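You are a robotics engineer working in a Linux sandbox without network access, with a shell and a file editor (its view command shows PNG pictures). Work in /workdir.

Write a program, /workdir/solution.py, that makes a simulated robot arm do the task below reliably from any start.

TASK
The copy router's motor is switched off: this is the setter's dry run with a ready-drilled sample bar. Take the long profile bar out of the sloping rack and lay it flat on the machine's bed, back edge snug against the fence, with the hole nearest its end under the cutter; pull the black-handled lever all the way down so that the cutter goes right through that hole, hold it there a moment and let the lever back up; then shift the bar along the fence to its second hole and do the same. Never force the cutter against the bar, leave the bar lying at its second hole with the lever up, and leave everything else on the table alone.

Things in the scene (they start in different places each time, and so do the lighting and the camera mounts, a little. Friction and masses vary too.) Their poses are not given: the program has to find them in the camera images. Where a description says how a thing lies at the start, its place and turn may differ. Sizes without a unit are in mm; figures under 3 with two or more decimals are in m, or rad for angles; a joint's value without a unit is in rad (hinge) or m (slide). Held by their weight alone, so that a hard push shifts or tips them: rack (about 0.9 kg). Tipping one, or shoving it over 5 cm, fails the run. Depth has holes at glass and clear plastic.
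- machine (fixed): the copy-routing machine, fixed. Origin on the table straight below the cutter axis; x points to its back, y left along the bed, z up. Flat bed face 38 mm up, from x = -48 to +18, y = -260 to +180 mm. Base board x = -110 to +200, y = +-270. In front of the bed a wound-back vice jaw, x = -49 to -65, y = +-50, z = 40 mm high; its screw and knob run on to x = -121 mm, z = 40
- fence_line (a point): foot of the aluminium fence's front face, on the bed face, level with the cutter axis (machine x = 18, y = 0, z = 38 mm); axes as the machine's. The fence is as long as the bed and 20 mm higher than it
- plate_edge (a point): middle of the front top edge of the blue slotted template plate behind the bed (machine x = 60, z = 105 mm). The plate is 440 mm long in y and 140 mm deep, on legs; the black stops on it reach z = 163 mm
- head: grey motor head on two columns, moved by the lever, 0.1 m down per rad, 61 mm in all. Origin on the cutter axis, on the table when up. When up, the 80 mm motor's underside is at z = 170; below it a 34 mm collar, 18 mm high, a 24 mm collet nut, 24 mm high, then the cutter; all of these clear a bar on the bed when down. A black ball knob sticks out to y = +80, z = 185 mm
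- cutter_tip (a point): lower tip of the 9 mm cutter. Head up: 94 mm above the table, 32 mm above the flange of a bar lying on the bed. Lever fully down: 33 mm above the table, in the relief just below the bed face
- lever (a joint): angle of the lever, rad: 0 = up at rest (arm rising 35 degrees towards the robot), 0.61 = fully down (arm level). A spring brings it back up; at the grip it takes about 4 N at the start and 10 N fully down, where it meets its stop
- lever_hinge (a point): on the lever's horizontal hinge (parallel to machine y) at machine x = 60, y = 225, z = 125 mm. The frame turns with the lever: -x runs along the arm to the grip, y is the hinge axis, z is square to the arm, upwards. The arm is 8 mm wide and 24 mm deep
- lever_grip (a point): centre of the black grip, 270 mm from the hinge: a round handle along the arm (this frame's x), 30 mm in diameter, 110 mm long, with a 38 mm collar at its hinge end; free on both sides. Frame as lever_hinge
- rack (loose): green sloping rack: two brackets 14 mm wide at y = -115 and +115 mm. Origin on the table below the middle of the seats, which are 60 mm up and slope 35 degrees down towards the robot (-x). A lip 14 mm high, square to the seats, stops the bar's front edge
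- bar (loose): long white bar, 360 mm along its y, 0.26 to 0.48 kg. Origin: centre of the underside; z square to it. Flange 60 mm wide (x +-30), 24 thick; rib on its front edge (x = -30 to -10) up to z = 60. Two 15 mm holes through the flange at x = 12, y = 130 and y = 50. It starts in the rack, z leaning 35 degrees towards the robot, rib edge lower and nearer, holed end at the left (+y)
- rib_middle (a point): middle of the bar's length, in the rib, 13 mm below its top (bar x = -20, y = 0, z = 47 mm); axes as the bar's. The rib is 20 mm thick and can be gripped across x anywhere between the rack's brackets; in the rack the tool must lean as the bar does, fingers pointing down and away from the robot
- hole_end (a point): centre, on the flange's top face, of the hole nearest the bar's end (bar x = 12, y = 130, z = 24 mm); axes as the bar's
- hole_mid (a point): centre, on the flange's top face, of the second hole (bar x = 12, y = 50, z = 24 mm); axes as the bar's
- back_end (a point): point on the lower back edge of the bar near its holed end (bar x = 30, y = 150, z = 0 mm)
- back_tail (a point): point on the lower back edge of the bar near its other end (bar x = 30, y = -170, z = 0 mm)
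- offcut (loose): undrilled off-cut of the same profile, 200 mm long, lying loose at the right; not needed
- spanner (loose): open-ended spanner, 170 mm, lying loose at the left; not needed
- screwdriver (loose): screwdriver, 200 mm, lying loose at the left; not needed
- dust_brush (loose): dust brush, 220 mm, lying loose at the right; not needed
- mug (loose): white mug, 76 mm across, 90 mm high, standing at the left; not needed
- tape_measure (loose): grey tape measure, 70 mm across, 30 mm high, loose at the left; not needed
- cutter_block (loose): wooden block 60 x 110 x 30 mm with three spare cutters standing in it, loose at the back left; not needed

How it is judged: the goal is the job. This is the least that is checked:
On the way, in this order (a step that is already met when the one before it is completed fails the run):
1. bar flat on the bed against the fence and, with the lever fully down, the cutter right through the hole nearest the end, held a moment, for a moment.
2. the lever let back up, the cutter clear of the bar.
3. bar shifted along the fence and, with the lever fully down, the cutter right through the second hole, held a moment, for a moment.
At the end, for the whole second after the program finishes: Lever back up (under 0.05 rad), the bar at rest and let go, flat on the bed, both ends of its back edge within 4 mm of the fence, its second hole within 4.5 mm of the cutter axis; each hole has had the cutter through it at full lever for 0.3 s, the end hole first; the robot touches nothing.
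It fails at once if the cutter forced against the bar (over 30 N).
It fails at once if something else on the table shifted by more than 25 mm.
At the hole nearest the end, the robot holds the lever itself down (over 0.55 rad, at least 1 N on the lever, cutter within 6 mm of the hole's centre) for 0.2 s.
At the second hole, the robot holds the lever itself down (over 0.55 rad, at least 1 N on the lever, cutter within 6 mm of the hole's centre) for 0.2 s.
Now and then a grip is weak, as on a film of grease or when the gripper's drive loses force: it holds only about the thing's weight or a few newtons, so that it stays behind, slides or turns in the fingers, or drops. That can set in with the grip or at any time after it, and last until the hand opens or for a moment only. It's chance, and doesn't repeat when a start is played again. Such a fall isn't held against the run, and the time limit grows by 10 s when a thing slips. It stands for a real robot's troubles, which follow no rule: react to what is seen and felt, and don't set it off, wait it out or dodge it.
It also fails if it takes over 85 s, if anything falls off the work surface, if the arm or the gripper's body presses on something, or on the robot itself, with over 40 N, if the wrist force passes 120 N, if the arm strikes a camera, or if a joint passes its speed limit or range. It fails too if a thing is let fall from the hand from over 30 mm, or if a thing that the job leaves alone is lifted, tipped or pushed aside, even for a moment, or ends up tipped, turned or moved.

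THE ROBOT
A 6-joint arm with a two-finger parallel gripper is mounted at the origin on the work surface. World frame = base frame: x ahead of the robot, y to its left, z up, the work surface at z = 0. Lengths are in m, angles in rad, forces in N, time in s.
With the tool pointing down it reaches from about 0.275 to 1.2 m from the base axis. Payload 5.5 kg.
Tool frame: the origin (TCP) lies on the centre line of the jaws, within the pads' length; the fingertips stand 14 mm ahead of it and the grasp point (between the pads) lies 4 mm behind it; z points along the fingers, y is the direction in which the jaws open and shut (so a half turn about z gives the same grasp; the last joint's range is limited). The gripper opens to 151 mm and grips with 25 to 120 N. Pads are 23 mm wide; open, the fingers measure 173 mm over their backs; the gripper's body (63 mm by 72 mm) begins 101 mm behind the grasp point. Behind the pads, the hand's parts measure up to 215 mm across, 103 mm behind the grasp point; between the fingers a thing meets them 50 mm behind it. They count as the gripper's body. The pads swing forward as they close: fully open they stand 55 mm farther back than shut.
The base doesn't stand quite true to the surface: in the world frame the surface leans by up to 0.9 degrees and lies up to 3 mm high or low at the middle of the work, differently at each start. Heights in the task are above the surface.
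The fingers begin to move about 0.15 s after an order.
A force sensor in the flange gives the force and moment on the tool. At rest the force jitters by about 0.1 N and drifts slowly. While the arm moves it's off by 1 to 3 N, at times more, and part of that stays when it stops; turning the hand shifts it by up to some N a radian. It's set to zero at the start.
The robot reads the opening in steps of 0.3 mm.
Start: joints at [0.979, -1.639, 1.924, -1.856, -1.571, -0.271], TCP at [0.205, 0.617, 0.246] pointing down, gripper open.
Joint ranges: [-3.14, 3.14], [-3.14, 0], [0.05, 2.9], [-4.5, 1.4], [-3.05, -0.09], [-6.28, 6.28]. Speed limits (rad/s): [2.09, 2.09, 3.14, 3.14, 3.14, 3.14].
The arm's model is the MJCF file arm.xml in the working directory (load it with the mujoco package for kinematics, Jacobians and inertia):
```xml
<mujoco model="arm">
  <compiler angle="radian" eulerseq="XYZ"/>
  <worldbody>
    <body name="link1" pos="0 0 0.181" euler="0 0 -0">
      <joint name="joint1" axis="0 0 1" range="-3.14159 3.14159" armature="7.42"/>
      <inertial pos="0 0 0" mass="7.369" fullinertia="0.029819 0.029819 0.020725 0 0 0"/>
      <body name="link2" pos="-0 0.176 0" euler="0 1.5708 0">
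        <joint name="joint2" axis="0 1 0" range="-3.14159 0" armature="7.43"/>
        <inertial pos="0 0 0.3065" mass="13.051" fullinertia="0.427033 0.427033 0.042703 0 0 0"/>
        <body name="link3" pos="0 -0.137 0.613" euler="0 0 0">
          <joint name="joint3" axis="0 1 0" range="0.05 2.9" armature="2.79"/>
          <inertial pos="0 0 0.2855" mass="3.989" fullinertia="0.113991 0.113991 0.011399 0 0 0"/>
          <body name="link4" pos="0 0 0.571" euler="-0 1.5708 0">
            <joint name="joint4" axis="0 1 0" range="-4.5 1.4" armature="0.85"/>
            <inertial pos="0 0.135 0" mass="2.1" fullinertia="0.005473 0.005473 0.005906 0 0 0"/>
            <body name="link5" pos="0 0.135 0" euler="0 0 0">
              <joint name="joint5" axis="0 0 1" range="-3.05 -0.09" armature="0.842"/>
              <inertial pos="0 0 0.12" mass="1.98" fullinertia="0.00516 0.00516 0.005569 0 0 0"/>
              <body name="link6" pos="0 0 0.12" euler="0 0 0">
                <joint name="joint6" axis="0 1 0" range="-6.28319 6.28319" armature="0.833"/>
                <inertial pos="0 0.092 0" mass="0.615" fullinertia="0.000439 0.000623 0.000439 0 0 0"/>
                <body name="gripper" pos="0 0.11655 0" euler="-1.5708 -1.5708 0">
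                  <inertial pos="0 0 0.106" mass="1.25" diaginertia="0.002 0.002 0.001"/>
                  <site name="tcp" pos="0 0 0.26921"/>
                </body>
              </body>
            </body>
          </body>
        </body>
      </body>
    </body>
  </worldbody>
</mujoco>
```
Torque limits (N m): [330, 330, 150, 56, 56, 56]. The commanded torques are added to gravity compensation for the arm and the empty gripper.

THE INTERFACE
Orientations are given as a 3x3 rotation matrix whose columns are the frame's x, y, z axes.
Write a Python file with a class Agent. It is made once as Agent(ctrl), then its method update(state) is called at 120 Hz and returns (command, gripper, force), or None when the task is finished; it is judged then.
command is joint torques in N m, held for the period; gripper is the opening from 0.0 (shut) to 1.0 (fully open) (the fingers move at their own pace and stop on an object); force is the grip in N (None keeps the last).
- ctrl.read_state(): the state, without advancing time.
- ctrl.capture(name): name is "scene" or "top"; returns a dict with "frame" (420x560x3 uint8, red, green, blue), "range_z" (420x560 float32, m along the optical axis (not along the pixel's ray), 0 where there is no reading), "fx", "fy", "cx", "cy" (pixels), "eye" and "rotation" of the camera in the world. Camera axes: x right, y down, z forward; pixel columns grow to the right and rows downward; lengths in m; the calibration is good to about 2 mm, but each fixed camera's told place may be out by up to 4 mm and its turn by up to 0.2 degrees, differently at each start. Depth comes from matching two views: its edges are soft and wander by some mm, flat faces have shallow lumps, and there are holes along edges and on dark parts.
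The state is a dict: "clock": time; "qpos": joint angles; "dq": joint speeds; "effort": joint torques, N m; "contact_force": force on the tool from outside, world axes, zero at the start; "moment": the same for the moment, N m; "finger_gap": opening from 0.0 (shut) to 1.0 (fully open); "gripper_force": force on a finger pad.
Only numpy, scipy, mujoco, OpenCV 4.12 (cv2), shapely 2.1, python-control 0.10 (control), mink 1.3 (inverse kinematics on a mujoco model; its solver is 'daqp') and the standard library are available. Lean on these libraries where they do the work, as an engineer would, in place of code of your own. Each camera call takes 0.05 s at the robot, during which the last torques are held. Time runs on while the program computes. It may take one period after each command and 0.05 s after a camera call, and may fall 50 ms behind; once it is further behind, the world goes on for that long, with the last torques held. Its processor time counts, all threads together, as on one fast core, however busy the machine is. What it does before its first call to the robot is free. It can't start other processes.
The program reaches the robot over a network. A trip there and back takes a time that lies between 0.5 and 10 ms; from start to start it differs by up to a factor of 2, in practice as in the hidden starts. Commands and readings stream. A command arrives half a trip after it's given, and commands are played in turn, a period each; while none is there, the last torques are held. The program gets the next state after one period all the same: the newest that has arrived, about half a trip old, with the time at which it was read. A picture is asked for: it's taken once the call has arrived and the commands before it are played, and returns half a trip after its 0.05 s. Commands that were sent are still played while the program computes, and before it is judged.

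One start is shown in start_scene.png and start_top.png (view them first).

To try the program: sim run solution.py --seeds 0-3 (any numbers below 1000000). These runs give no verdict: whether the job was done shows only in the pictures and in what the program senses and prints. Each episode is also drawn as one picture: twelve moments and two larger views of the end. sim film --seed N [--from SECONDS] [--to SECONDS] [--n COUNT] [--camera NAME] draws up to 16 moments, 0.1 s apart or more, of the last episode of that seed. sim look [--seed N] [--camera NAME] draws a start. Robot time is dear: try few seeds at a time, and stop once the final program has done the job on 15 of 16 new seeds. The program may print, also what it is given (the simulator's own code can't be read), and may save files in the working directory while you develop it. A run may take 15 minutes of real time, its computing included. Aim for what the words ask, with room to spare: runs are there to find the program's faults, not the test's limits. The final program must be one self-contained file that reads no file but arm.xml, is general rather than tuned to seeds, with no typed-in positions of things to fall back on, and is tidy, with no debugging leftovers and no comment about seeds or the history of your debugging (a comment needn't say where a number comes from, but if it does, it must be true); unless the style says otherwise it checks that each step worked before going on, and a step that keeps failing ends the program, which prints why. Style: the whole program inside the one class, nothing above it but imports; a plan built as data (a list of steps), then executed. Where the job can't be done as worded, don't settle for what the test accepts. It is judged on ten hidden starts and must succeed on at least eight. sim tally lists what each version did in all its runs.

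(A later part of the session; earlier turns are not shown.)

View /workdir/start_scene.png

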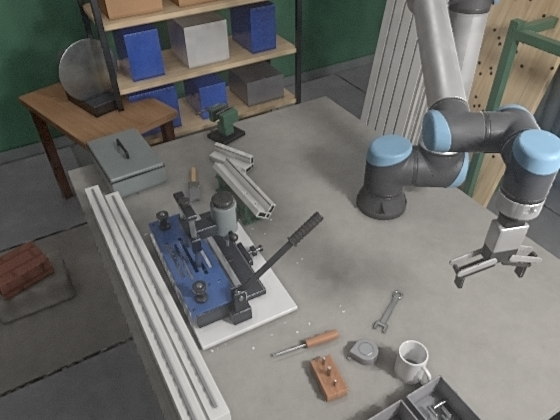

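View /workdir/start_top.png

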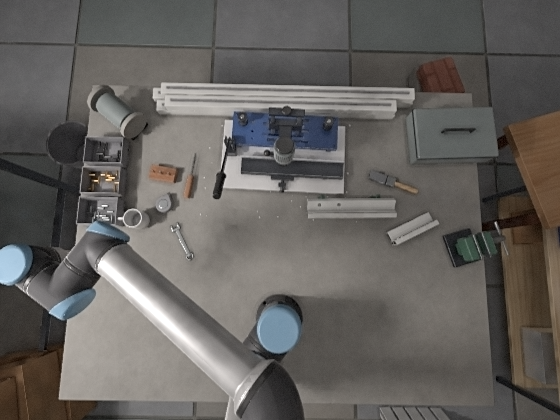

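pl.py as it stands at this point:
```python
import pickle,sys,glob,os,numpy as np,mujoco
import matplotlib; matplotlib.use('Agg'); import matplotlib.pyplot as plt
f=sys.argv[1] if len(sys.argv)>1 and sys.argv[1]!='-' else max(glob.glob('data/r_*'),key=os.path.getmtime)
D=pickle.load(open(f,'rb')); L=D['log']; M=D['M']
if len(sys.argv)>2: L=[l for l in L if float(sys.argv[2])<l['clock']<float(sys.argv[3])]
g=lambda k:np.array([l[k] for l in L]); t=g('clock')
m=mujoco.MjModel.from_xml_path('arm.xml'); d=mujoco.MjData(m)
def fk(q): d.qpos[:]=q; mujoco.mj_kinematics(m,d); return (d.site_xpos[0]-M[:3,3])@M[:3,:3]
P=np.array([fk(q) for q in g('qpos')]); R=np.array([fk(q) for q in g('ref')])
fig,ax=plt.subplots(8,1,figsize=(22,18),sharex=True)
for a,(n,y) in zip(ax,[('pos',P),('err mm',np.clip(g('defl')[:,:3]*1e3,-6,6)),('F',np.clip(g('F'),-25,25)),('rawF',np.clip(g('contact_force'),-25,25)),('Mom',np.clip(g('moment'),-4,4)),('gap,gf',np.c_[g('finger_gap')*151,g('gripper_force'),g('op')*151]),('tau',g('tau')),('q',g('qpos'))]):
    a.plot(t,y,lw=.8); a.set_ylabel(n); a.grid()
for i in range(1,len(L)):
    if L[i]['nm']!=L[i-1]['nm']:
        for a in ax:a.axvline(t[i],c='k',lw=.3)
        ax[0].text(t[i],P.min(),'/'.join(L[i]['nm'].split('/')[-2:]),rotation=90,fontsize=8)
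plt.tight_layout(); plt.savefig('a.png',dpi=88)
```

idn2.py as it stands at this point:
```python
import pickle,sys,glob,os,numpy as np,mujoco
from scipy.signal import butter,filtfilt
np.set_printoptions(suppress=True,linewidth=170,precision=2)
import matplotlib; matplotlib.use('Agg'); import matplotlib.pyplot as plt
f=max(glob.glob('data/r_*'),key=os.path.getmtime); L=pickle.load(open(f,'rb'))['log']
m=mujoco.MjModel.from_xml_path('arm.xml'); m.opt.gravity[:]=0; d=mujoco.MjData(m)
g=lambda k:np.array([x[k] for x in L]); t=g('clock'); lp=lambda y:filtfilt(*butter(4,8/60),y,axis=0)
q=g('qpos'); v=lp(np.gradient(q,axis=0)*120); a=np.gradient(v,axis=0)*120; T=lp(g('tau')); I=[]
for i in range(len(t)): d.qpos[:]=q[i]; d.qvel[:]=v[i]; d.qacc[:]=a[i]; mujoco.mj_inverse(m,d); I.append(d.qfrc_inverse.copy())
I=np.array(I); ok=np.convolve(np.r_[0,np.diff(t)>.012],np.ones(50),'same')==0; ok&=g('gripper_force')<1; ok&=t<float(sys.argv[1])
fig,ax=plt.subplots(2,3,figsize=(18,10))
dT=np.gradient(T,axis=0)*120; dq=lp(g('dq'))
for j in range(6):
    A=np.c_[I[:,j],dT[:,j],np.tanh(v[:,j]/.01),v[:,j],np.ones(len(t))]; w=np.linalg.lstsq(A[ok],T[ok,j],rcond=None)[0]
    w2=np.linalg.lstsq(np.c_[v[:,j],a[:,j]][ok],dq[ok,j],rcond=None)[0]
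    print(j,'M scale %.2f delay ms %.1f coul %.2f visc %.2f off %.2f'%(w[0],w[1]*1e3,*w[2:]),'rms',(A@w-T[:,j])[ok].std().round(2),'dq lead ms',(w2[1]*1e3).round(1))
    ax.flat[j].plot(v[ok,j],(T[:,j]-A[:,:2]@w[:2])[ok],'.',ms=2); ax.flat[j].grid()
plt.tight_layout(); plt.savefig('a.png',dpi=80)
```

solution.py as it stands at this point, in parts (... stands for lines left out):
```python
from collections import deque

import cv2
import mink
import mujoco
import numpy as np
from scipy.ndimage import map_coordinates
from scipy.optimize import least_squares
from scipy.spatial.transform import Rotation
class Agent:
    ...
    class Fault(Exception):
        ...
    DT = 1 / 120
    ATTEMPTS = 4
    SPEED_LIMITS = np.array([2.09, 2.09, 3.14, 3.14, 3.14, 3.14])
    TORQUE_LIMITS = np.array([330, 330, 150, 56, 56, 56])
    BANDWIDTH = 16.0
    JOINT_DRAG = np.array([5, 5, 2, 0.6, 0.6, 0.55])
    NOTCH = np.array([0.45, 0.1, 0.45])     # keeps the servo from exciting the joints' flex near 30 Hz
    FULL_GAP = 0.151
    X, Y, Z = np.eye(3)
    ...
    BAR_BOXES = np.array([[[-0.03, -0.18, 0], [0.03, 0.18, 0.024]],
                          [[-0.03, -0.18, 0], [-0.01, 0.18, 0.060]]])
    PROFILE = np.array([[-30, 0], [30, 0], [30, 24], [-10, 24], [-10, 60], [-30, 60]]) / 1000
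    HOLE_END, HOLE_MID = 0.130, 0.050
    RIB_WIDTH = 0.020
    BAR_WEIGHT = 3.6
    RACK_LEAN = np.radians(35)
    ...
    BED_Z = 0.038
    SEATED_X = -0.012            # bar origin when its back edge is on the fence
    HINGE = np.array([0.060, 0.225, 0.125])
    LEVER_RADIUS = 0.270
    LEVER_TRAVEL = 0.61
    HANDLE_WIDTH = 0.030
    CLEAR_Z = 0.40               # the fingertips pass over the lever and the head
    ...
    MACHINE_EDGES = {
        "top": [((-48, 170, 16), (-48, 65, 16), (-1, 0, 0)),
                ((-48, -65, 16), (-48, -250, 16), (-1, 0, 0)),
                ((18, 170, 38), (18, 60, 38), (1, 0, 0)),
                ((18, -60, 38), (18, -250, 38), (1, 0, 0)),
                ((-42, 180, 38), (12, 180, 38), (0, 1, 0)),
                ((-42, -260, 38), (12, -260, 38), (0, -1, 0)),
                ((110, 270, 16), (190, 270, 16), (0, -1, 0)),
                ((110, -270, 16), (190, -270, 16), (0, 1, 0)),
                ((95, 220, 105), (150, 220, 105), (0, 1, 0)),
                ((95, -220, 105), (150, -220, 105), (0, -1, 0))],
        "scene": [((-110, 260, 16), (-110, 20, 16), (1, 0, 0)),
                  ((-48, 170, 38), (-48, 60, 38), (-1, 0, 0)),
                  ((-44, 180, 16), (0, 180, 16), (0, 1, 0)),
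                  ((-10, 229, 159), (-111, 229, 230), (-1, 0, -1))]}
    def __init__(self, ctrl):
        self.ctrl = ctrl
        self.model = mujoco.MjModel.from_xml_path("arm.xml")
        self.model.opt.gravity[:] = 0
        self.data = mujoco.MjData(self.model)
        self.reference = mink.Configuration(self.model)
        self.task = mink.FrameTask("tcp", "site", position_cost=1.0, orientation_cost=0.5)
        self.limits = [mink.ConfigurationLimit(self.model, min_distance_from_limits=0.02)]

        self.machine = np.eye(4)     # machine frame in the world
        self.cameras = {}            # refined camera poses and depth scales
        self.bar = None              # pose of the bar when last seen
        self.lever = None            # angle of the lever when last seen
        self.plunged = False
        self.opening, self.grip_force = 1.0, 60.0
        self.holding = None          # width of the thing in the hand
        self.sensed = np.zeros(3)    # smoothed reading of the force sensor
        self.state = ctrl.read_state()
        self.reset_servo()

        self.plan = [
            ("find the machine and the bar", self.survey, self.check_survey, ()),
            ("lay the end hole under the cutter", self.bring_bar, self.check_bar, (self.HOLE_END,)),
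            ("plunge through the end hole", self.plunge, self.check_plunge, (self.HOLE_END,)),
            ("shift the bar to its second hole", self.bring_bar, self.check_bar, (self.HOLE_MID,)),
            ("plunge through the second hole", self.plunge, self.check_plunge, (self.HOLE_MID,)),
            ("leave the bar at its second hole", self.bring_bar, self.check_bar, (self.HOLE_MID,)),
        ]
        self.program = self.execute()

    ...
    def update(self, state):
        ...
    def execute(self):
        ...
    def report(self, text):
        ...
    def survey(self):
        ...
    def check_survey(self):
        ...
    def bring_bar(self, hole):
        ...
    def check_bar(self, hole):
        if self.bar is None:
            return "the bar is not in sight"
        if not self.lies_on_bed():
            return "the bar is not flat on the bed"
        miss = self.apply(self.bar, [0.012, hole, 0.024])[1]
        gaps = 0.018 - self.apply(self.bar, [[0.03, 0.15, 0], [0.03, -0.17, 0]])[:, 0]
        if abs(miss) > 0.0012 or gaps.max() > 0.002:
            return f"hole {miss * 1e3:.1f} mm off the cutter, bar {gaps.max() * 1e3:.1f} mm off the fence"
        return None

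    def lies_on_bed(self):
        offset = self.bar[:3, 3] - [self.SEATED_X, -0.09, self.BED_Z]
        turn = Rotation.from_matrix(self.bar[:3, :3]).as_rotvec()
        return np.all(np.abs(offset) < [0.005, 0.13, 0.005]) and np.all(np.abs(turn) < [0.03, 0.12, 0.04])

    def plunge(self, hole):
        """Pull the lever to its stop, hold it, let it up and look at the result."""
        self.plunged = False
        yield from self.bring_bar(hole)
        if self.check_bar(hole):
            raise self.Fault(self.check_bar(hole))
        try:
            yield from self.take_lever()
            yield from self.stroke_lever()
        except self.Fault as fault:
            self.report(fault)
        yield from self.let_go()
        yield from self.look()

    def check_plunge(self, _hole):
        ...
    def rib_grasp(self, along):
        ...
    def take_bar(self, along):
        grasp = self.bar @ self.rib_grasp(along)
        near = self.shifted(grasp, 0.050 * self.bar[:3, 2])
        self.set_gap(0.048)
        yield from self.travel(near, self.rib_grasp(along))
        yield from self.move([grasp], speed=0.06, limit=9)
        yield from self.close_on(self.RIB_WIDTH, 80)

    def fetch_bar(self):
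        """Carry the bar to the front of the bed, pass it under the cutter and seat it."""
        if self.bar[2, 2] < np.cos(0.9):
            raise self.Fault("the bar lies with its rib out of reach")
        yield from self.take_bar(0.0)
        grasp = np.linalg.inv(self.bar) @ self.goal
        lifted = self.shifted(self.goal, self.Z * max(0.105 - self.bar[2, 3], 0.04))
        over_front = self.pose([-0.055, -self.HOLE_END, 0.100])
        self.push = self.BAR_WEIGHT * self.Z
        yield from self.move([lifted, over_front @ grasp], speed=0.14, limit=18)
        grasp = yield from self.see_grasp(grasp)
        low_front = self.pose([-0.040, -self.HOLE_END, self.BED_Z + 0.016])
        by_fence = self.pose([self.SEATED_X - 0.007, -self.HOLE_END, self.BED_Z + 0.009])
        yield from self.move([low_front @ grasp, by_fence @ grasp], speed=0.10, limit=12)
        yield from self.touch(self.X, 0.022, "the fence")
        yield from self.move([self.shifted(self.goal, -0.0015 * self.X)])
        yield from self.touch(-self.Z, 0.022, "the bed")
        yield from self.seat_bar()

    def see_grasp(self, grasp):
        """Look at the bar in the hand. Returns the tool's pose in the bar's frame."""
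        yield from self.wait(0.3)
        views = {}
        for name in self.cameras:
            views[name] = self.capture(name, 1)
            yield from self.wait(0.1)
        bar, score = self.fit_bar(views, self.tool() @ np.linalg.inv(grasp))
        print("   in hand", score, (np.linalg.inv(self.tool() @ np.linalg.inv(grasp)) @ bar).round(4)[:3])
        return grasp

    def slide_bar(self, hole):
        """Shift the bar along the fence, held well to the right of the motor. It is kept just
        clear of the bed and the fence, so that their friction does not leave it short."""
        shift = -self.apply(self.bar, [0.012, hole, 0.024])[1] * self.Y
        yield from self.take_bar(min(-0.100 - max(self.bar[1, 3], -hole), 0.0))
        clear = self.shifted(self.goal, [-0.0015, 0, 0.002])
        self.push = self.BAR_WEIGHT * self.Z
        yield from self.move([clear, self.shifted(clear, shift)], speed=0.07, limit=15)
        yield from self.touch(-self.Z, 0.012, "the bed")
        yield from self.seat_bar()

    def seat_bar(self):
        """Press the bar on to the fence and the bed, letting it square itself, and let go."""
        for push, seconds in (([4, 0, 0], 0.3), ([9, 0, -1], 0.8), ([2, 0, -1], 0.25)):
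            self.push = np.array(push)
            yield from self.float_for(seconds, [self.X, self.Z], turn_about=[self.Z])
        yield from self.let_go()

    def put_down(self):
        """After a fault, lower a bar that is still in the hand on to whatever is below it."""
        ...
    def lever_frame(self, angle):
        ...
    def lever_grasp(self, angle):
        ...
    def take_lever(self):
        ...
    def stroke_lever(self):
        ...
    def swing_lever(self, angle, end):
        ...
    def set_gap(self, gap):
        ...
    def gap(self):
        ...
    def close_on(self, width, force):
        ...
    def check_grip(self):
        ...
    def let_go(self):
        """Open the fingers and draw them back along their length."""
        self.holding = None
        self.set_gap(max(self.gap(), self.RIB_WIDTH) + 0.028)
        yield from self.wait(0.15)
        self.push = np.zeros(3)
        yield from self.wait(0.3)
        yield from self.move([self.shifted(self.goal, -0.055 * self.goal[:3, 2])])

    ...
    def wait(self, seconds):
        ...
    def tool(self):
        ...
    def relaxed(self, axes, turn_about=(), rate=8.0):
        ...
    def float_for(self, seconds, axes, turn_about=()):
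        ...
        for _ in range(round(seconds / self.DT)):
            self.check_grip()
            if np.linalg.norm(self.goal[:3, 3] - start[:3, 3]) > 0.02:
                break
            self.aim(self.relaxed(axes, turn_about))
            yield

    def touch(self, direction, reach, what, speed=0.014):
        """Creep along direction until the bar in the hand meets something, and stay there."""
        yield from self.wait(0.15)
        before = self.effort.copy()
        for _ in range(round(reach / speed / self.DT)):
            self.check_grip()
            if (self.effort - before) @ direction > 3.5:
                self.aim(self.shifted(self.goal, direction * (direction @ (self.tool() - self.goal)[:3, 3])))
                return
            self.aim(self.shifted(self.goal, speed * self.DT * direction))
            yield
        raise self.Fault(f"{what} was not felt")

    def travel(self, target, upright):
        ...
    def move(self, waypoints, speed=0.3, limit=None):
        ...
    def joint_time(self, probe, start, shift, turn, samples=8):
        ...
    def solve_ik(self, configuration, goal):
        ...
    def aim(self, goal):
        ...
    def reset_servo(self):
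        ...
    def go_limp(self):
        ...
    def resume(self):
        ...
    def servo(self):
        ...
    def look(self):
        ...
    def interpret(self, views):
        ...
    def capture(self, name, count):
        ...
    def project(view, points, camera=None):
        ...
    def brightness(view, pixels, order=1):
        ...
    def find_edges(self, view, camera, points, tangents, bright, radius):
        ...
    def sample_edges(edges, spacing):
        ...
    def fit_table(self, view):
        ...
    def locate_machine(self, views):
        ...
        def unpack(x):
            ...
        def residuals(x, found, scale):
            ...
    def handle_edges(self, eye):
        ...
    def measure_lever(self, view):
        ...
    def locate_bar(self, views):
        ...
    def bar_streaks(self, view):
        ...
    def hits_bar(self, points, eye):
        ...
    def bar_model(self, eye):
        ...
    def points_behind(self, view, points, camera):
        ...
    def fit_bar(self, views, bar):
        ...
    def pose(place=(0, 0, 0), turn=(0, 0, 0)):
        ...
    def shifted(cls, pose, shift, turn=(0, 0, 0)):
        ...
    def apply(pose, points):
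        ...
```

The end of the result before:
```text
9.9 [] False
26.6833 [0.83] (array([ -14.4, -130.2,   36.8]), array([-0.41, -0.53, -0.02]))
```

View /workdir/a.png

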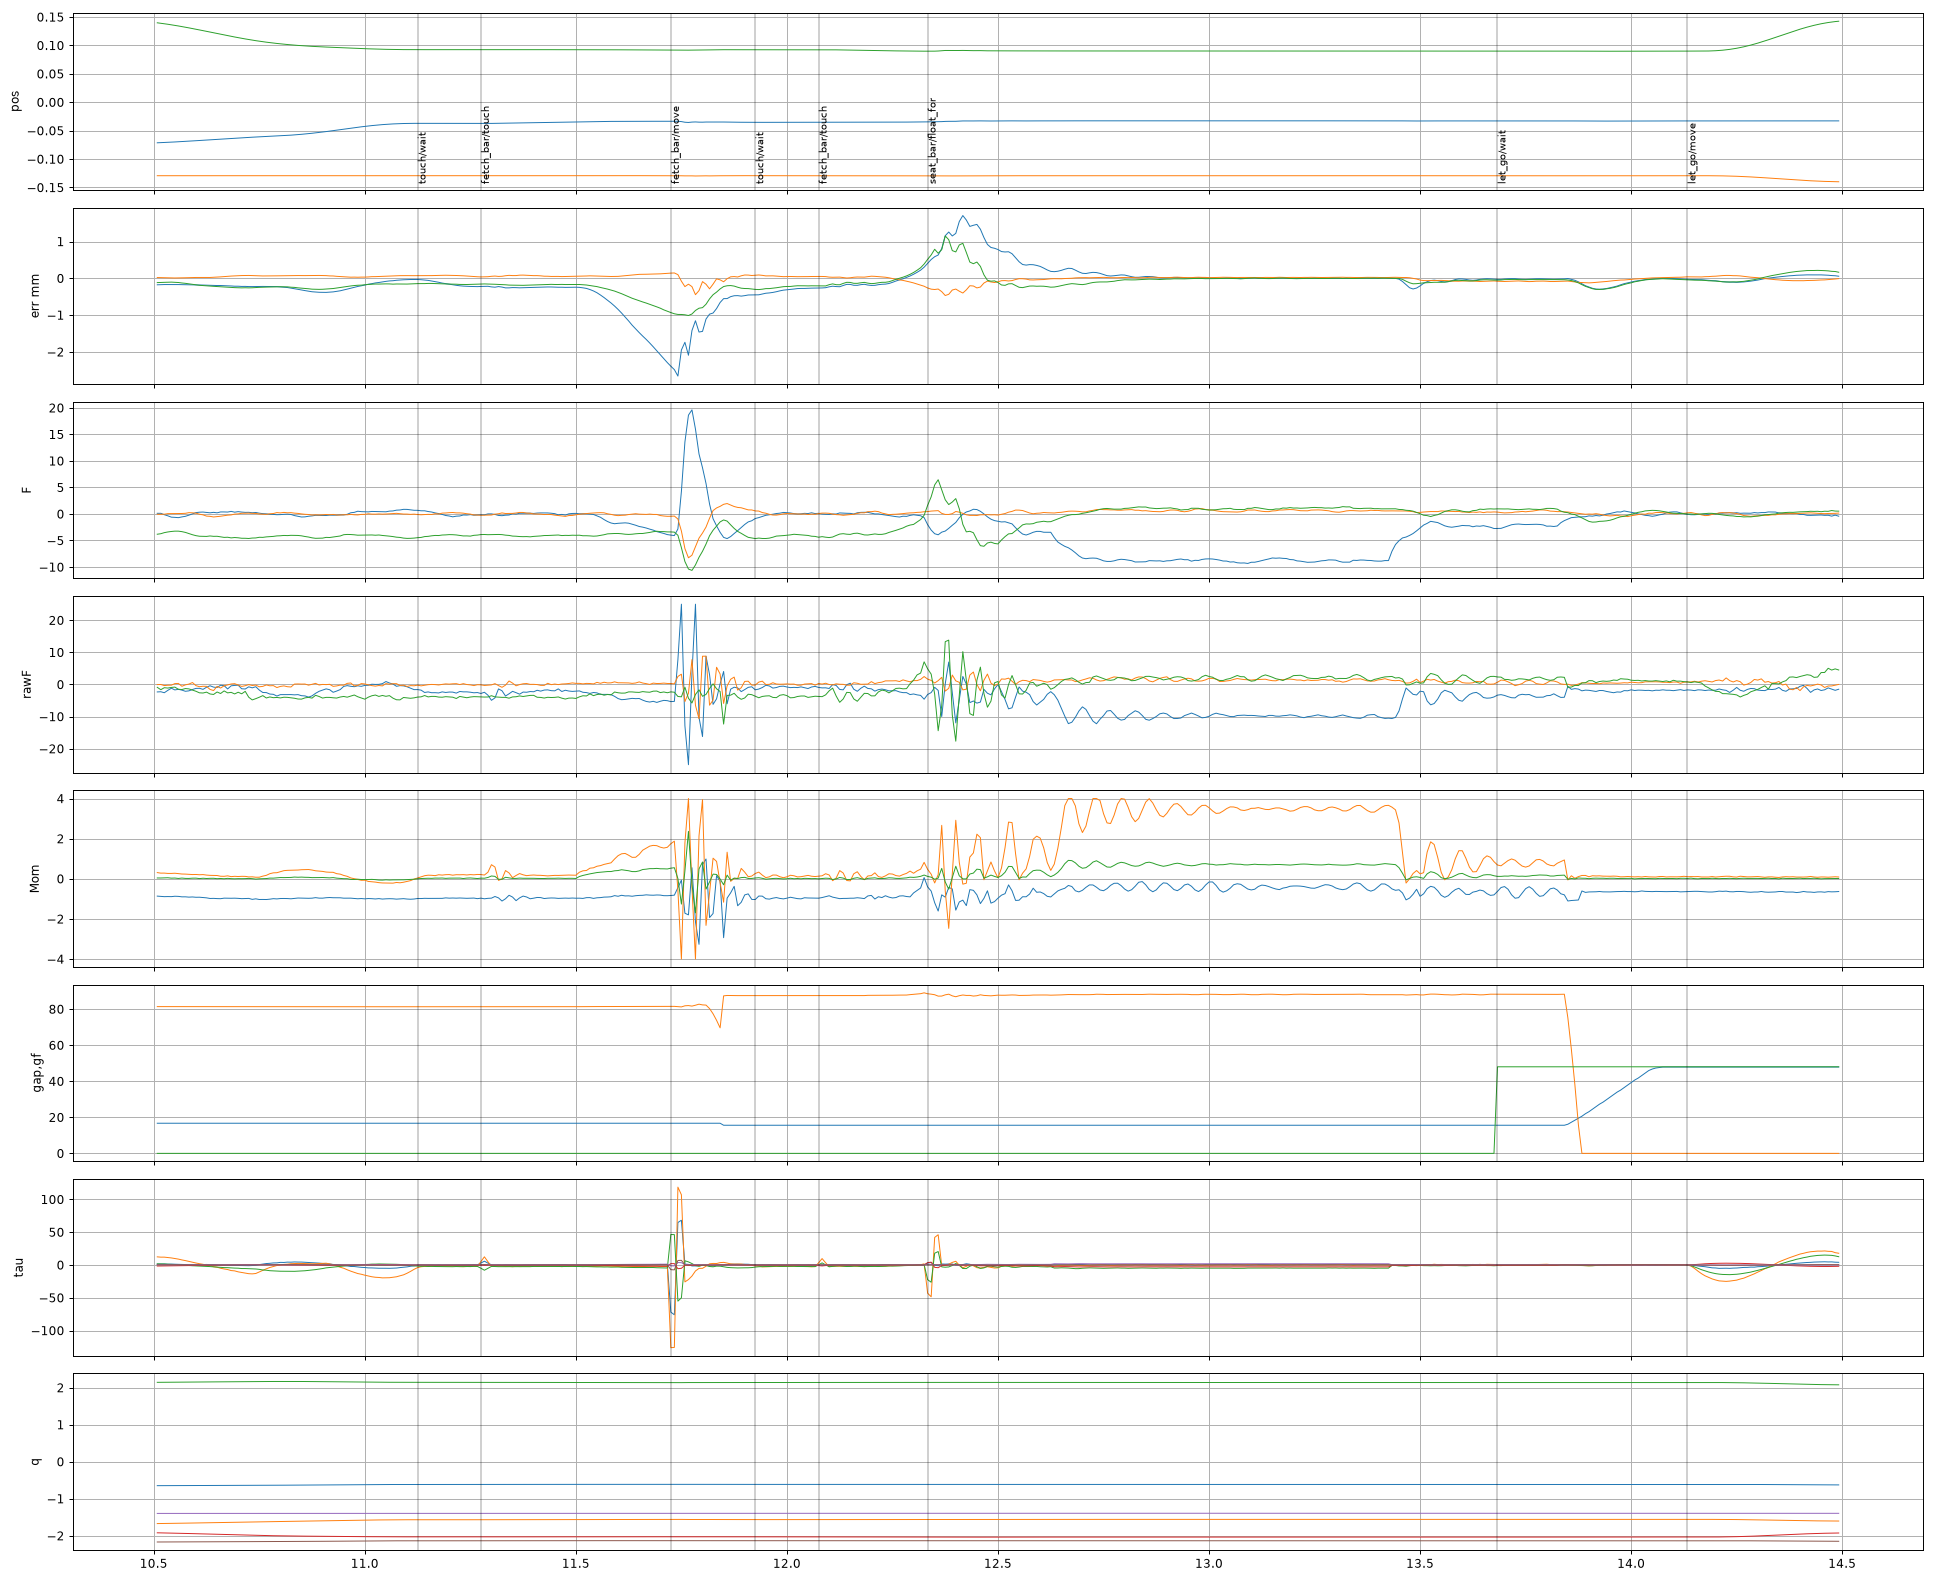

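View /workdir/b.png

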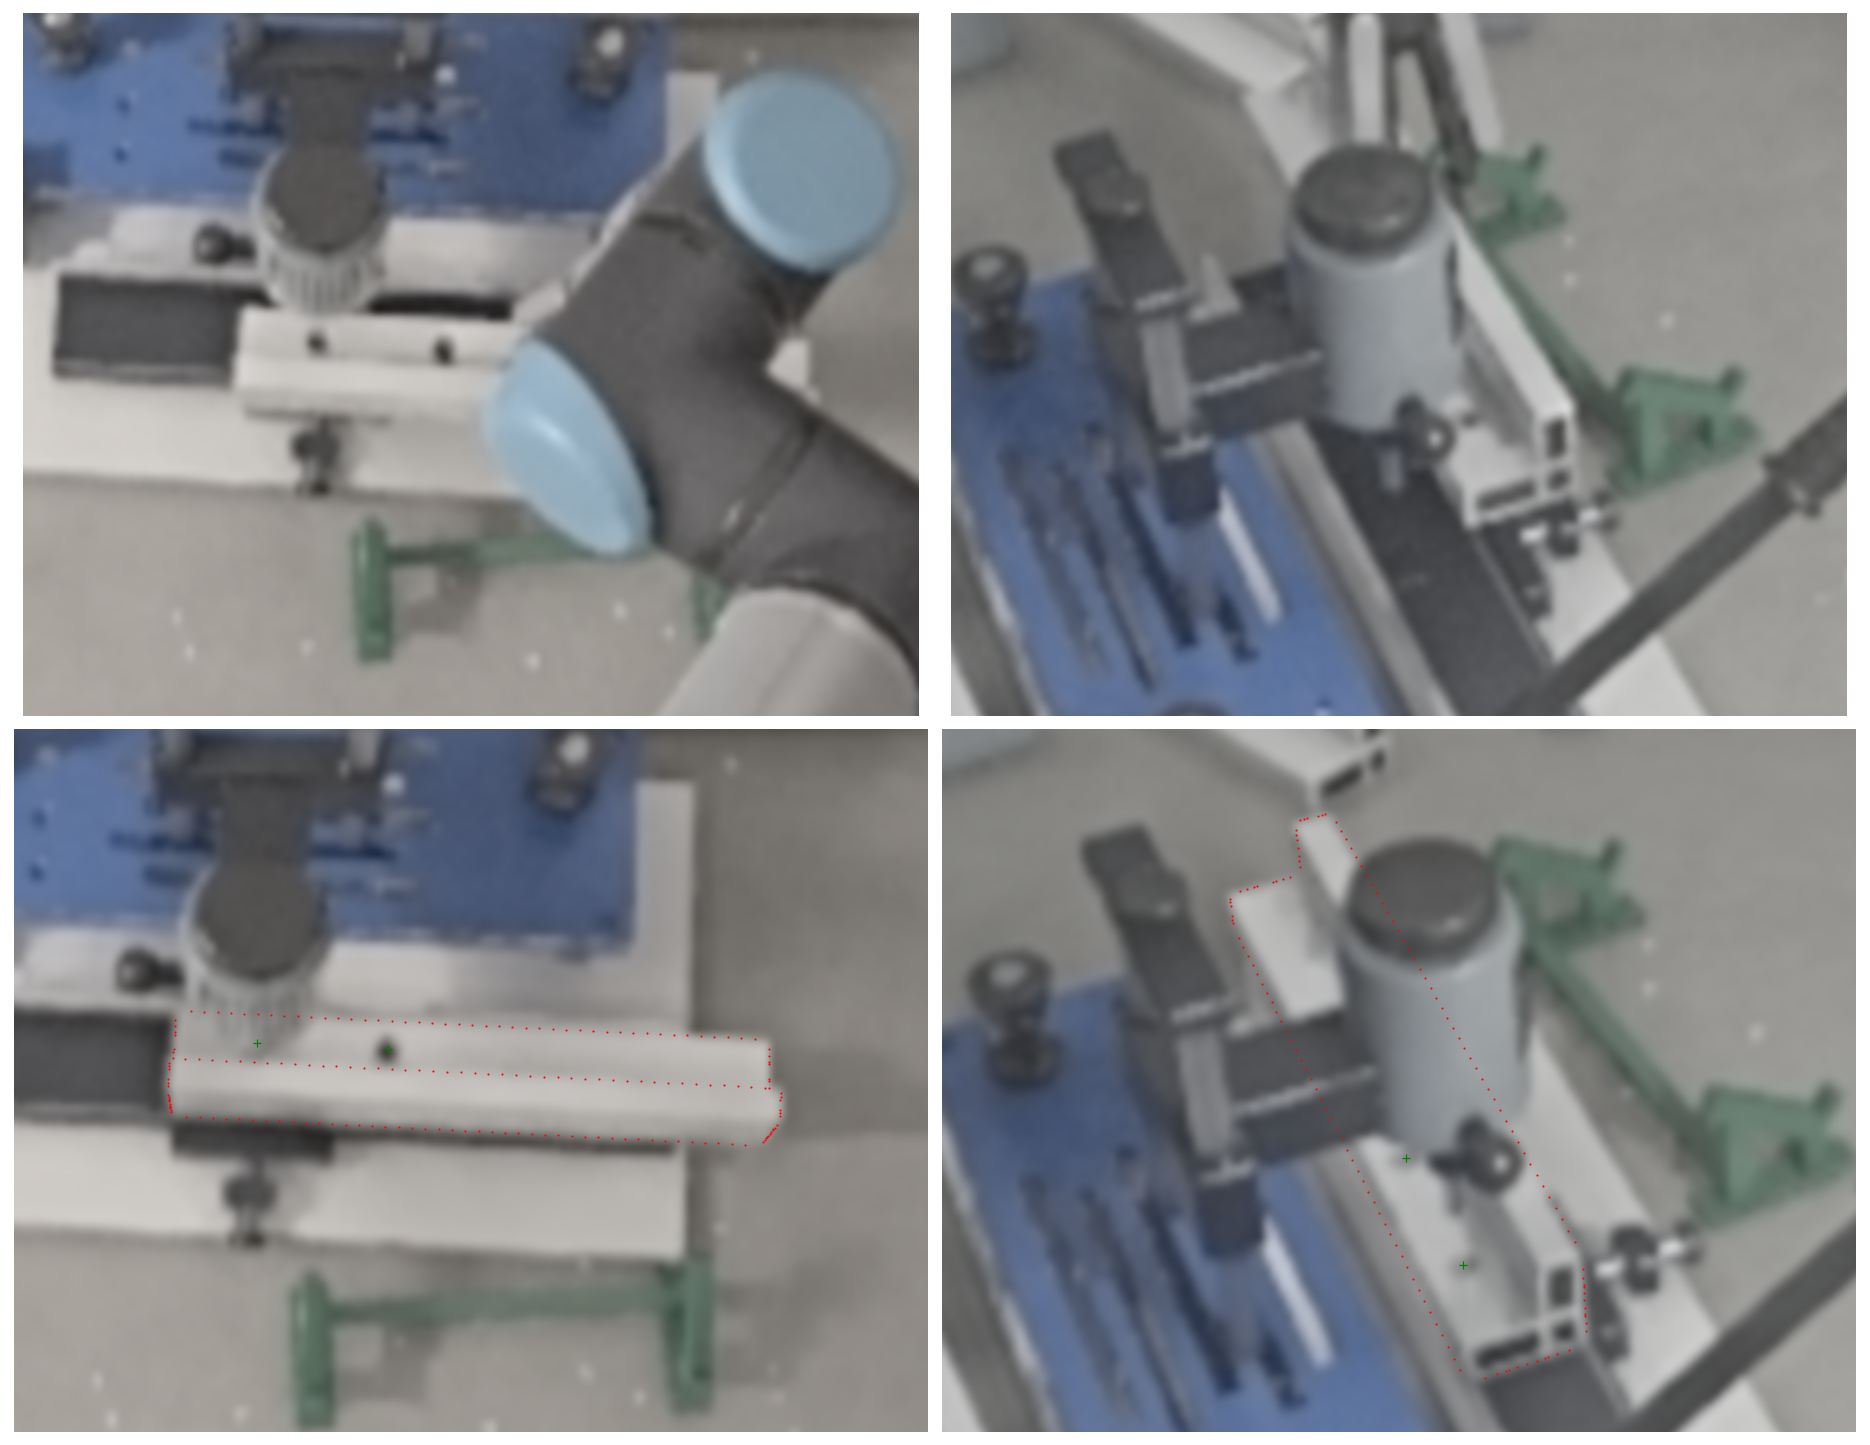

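```bash
cd /workdir; cat > ed.py <<'E'
s=open('solution.py').read()
def rep(a,b,new):
    global s
    i=s.index(a); j=s.index(b,i); s=s[:i]+new+s[j:]
def r(a,b):
    global s
    assert a in s,a
    s=s.replace(a,b)
def save(): open('solution.py','w').write(s)
E
python - <<'E'
from ed import *
r("""                self.aim(self.shifted(self.goal, direction * (direction @ (self.tool() - self.goal)[:3, 3])))
""","""                overrun = direction @ (self.goal - self.tool())[:3, 3]
                yield from self.move([self.shifted(self.goal, -(overrun + back) * direction)])
""")
r("what, speed=0.014):","what, speed=0.014, back=0.0):")
r("meets something, and stay there.","meets something, then stand back from it.")
r('''"the fence")
        yield from self.move([self.shifted(self.goal, -0.0015 * self.X)])
''','''"the fence", back=0.0015)
''')
r("""        self.plunged = False
        self.opening""","""        self.seated = False          # the bar was felt against the fence when it was last let go
        self.plunged = False
        self.opening""")
r("        self.set_gap(0.048)\n","        self.seated = False\n        self.set_gap(0.048)\n")
r("""turn_about=[self.Z])
        yield from self.let_go()""","""turn_about=[self.Z])
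        self.seated = abs(self.tool()[0, 3] - (self.SEATED_X - 0.020)) < 0.008
        yield from self.let_go()""")
rep("        miss = self.apply(self.bar, [0.012, hole","    def lies_on_bed",'''        gaps = 0.018 - self.apply(self.bar, [[0.03, 0.15, 0], [0.03, -0.17, 0]])[:, 0]
        if not self.seated or gaps.max() > 0.005:
            return "the bar is not against the fence"
        miss = self.apply(self.bar, [0.012, hole, 0.024])[1]
        return f"the hole is {miss * 1e3:.1f} mm off the cutter" if abs(miss) > 0.0013 else None

''')
r("np.abs(offset) < [0.005, 0.13, 0.005]","np.abs(offset) < [0.008, 0.13, 0.005]")
r("self.bar[:3, 3] - [self.SEATED_X, -0.09","self.bar[:3, 3] - [self.SEATED_X - 0.001, -0.09")
rep("        yield from self.wait(0.3)\n        views = {}","    def slide_bar",'''        views = {}
        for name in self.cameras:
            yield from self.wait(0.12)
            views[name] = self.capture(name, 1)
        expected = self.tool() @ np.linalg.inv(grasp)
        ends = [[0, 0.18, 0], [0, -0.18, 0]]
        rib = self.pose([-0.020, 0, 0.047])
        best, best_score = expected, 0.55
        for sunk, turned in product((0, 0.012, 0.024), (0, 0.12, -0.12, 0.25, -0.25)):
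            yield from self.wait(0.04)
            self.check_grip()
            guess = expected @ rib @ self.pose(-sunk * self.Z, turned * self.X) @ np.linalg.inv(rib)
            bar, score = self.fit_bar(views, guess)
            if score > best_score:
                best, best_score = bar, score
            if best_score > 0.68:
                break
        moved = np.abs(self.apply(best, ends) - self.apply(expected, ends))[:, 1:].max()
        print("   in hand", best_score, moved, sunk, turned)
        if moved < 0.007:
            return grasp
        self.report(f"the bar has slipped by {moved * 1e3:.0f} mm in the fingers")
        # The pads still fix the bar across the rib; only its slide and turn between them are new.
        slip = np.linalg.inv(expected) @ best
        slip = self.pose(slip[:3, 3] * [0, 1, 1], np.arcsin(slip[2, 1]) * self.X)
        return np.linalg.inv(slip) @ grasp

''')
r("from collections import deque\n","from collections import deque\nfrom itertools import product\n")
save()
E
cat solution.py hook.py > dev.py; sim run dev.py --seeds 0; python pl.py - 16 42
```

View /workdir/a.png

```text
seed 0: ran (53.74 s, 0.57 s of it while the program computed)
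  peaks (forces smoothed over 0.04 s; joint_speed as a share of its limit): {'wrist_N': 21.0, 'joint_speed': 0.65}
  printed:
       bar [-175.2 -136.8   58. ] [-35.11  -0.37   5.95] lever -0.005
    [  0.7 s] done: find the machine and the bar
       in hand 0.8031457507666032 0.0025505991216438345 0 0
       bar [ -15.2 -130.7   36.4] [-1.   -0.49  0.01] lever -0.005
    [ 17.7 s] done: lay the end hole under the cutter
    [ 24.8 s] lever seen at 0.6 rad, held with 17 N
       bar [ -15.3 -130.8   36.5] [-1.02 -0.49  0.01] lever -0.01
    [ 29.3 s] done: plunge through the end hole
       bar [-14.5 -50.4  37.3] [-0.03 -0.71 -0.22] lever -0.005
    [ 40.3 s] done: shift the bar to its second hole
    [ 47.4 s] lever seen at 0.6 rad, held with 17 N
       bar [-14.4 -50.4  36.9] [-0.09 -0.76 -0.25] lever -0.01
    [ 52.1 s] done: plunge through the second hole
    [ 52.1 s] done: leave the bar at its second hole
    [ 52.1 s] job finished
seed 0 drawn, picture: /workdir/pics/film_9_0.png
1 run
```

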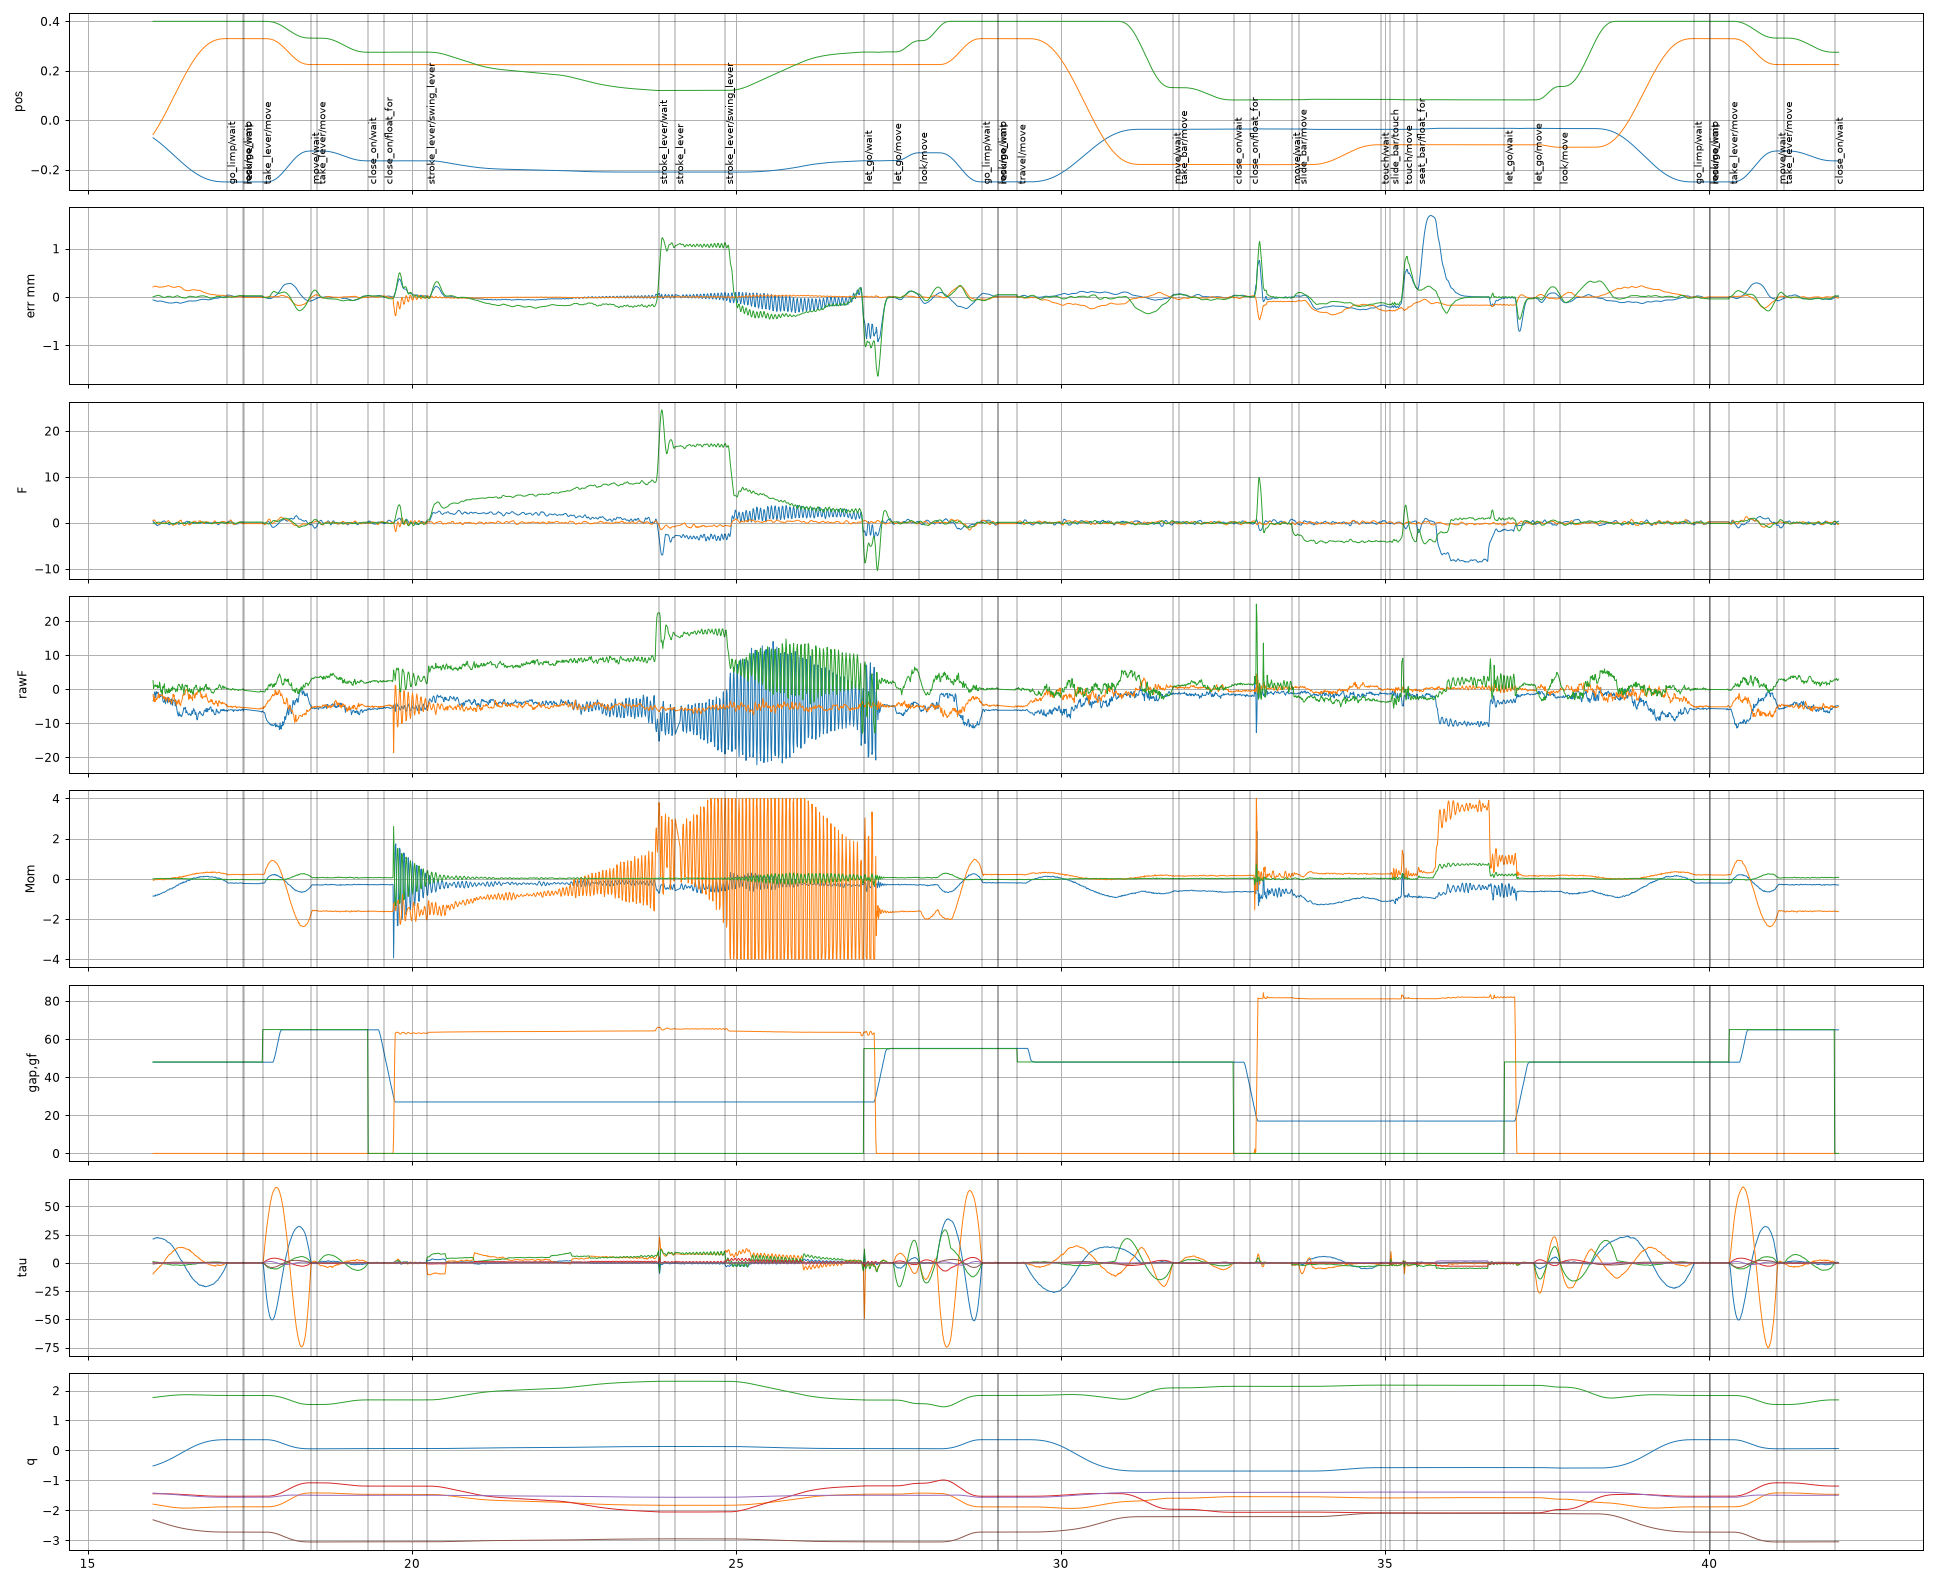

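```bash
cd /workdir; cat > lp.py <<'E'
import numpy as np
from scipy.optimize import linprog
np.set_printoptions(suppress=True,precision=3,linewidth=150)
f=np.arange(1,60.1,1); dt=1/120
def show(h):
    H=np.exp(-2j*np.pi*np.outer(f,np.arange(len(h)))*dt)@h
    print(np.array(h),'lag',np.arange(len(h))@h*dt*1e3)
    for T in(.011,.015,.02): print('  ',T,(H*np.exp(-2j*np.pi*f*T)).real[[5,9,12,15,18,22,26,29,33,39,49,58]])
print(f[[5,9,12,15,18,22,26,29,33,39,49,58]]); show(np.array([.45,.1,.45]))
for N,lag in((3,.008),(5,.004),(5,.008),(7,.008)):
    E=np.exp(-2j*np.pi*np.outer(f,np.arange(N))*dt); A=[];b=[]
    for T in(.011,.015,.019):
        R=(E*np.exp(-2j*np.pi*f*T)[:,None]).real; A.append(np.c_[-R,-np.ones(len(f))]); b+=[0]*len(f)
    lim=np.where((f>=27)&(f<=32),.35,1.1)
    for p in np.arange(16)*np.pi/8: A.append(np.c_[(E*np.exp(1j*p)).real,np.zeros(len(f))]); b+=list(lim)
    A.append(np.r_[np.arange(N)*dt,0][None]); b.append(lag)
    r=linprog(np.r_[np.zeros(N),1],np.vstack(A),b,np.r_[np.ones(N),0][None],[1],bounds=(None,None))
    if r.success: print(r.fun); show(r.x[:-1])
E
python lp.py; python idn2.py 60
```

```text
[ 6. 10. 13. 16. 19. 23. 27. 30. 34. 40. 50. 59.]
[0.45 0.1  0.45] lag 8.333333333333334
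   0.011 [ 0.713  0.307 -0.007 -0.256 -0.397 -0.397 -0.238 -0.088  0.048 -0.051 -0.665 -0.507]
   0.015 [ 0.609  0.092 -0.263 -0.491 -0.553 -0.411 -0.165 -0.031 -0.023 -0.32  -0.34   0.571]
   0.02 [ 0.461 -0.183 -0.541 -0.672 -0.573 -0.245  0.023  0.059 -0.085 -0.234  0.588  0.377]
0.6371247472408708
[0.537 0.143 0.32 ] lag 6.527304044639739
   0.011 [ 0.759  0.41   0.13  -0.111 -0.275 -0.354 -0.304 -0.23  -0.158 -0.227 -0.609 -0.443]
   0.015 [ 0.662  0.2   -0.137 -0.386 -0.508 -0.484 -0.346 -0.25  -0.214 -0.337 -0.206  0.517]
   0.02 [ 0.52  -0.078 -0.447 -0.639 -0.636 -0.426 -0.187 -0.091 -0.083 -0.052  0.573  0.327]
0.7094552263711645
[ 0.625  0.158  0.213  0.117 -0.114] lag 4.0
   0.011 [ 0.834  0.534  0.239 -0.052 -0.267 -0.358 -0.265 -0.18  -0.195 -0.517 -0.586 -0.245]
   0.015 [ 0.743  0.316 -0.059 -0.376 -0.548 -0.519 -0.354 -0.297 -0.397 -0.583  0.111  0.357]
   0.02 [ 0.606  0.018 -0.418 -0.691 -0.721 -0.482 -0.247 -0.217 -0.267  0.051  0.652  0.167]
0.5136322285207253
[0.528 0.134 0.227 0.073 0.038] lag 7.999999999999998
   0.011 [ 0.709  0.333  0.078 -0.099 -0.188 -0.212 -0.206 -0.217 -0.26  -0.356 -0.509 -0.358]
   0.015 [ 0.61   0.135 -0.157 -0.328 -0.385 -0.364 -0.338 -0.342 -0.361 -0.353 -0.09   0.43 ]
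   0.02 [ 0.466 -0.123 -0.424 -0.537 -0.506 -0.387 -0.292 -0.239 -0.147  0.079  0.506  0.261]
0.508546857346897
[ 0.516  0.145  0.214  0.099  0.025  0.019 -0.018] lag 8.0
   0.011 [ 0.71   0.32   0.052 -0.123 -0.193 -0.195 -0.199 -0.224 -0.264 -0.347 -0.501 -0.277]
   0.015 [ 0.61   0.119 -0.182 -0.343 -0.376 -0.343 -0.337 -0.349 -0.352 -0.351 -0.026  0.36 ]
   0.02 [ 0.465 -0.141 -0.445 -0.538 -0.483 -0.368 -0.298 -0.241 -0.132  0.071  0.518  0.197]
0 M scale 1.00 delay ms 12.4 coul -0.01 visc 5.03 off -0.00 rms 0.11 dq lead ms -0.2
1 M scale 1.00 delay ms 12.7 coul -0.02 visc 4.89 off -0.00 rms 0.23 dq lead ms -0.3
2 M scale 1.00 delay ms 12.6 coul -0.02 visc 1.93 off -0.00 rms 0.23 dq lead ms -0.2
3 M scale 1.00 delay ms 12.3 coul -0.00 visc 0.61 off 0.00 rms 0.03 dq lead ms -0.1
4 M scale 0.99 delay ms 16.5 coul -0.01 visc 0.67 off -0.00 rms 0.05 dq lead ms -0.2
5 M scale 0.99 delay ms 12.3 coul -0.00 visc 0.55 off -0.00 rms 0.01 dq lead ms -0.1
```

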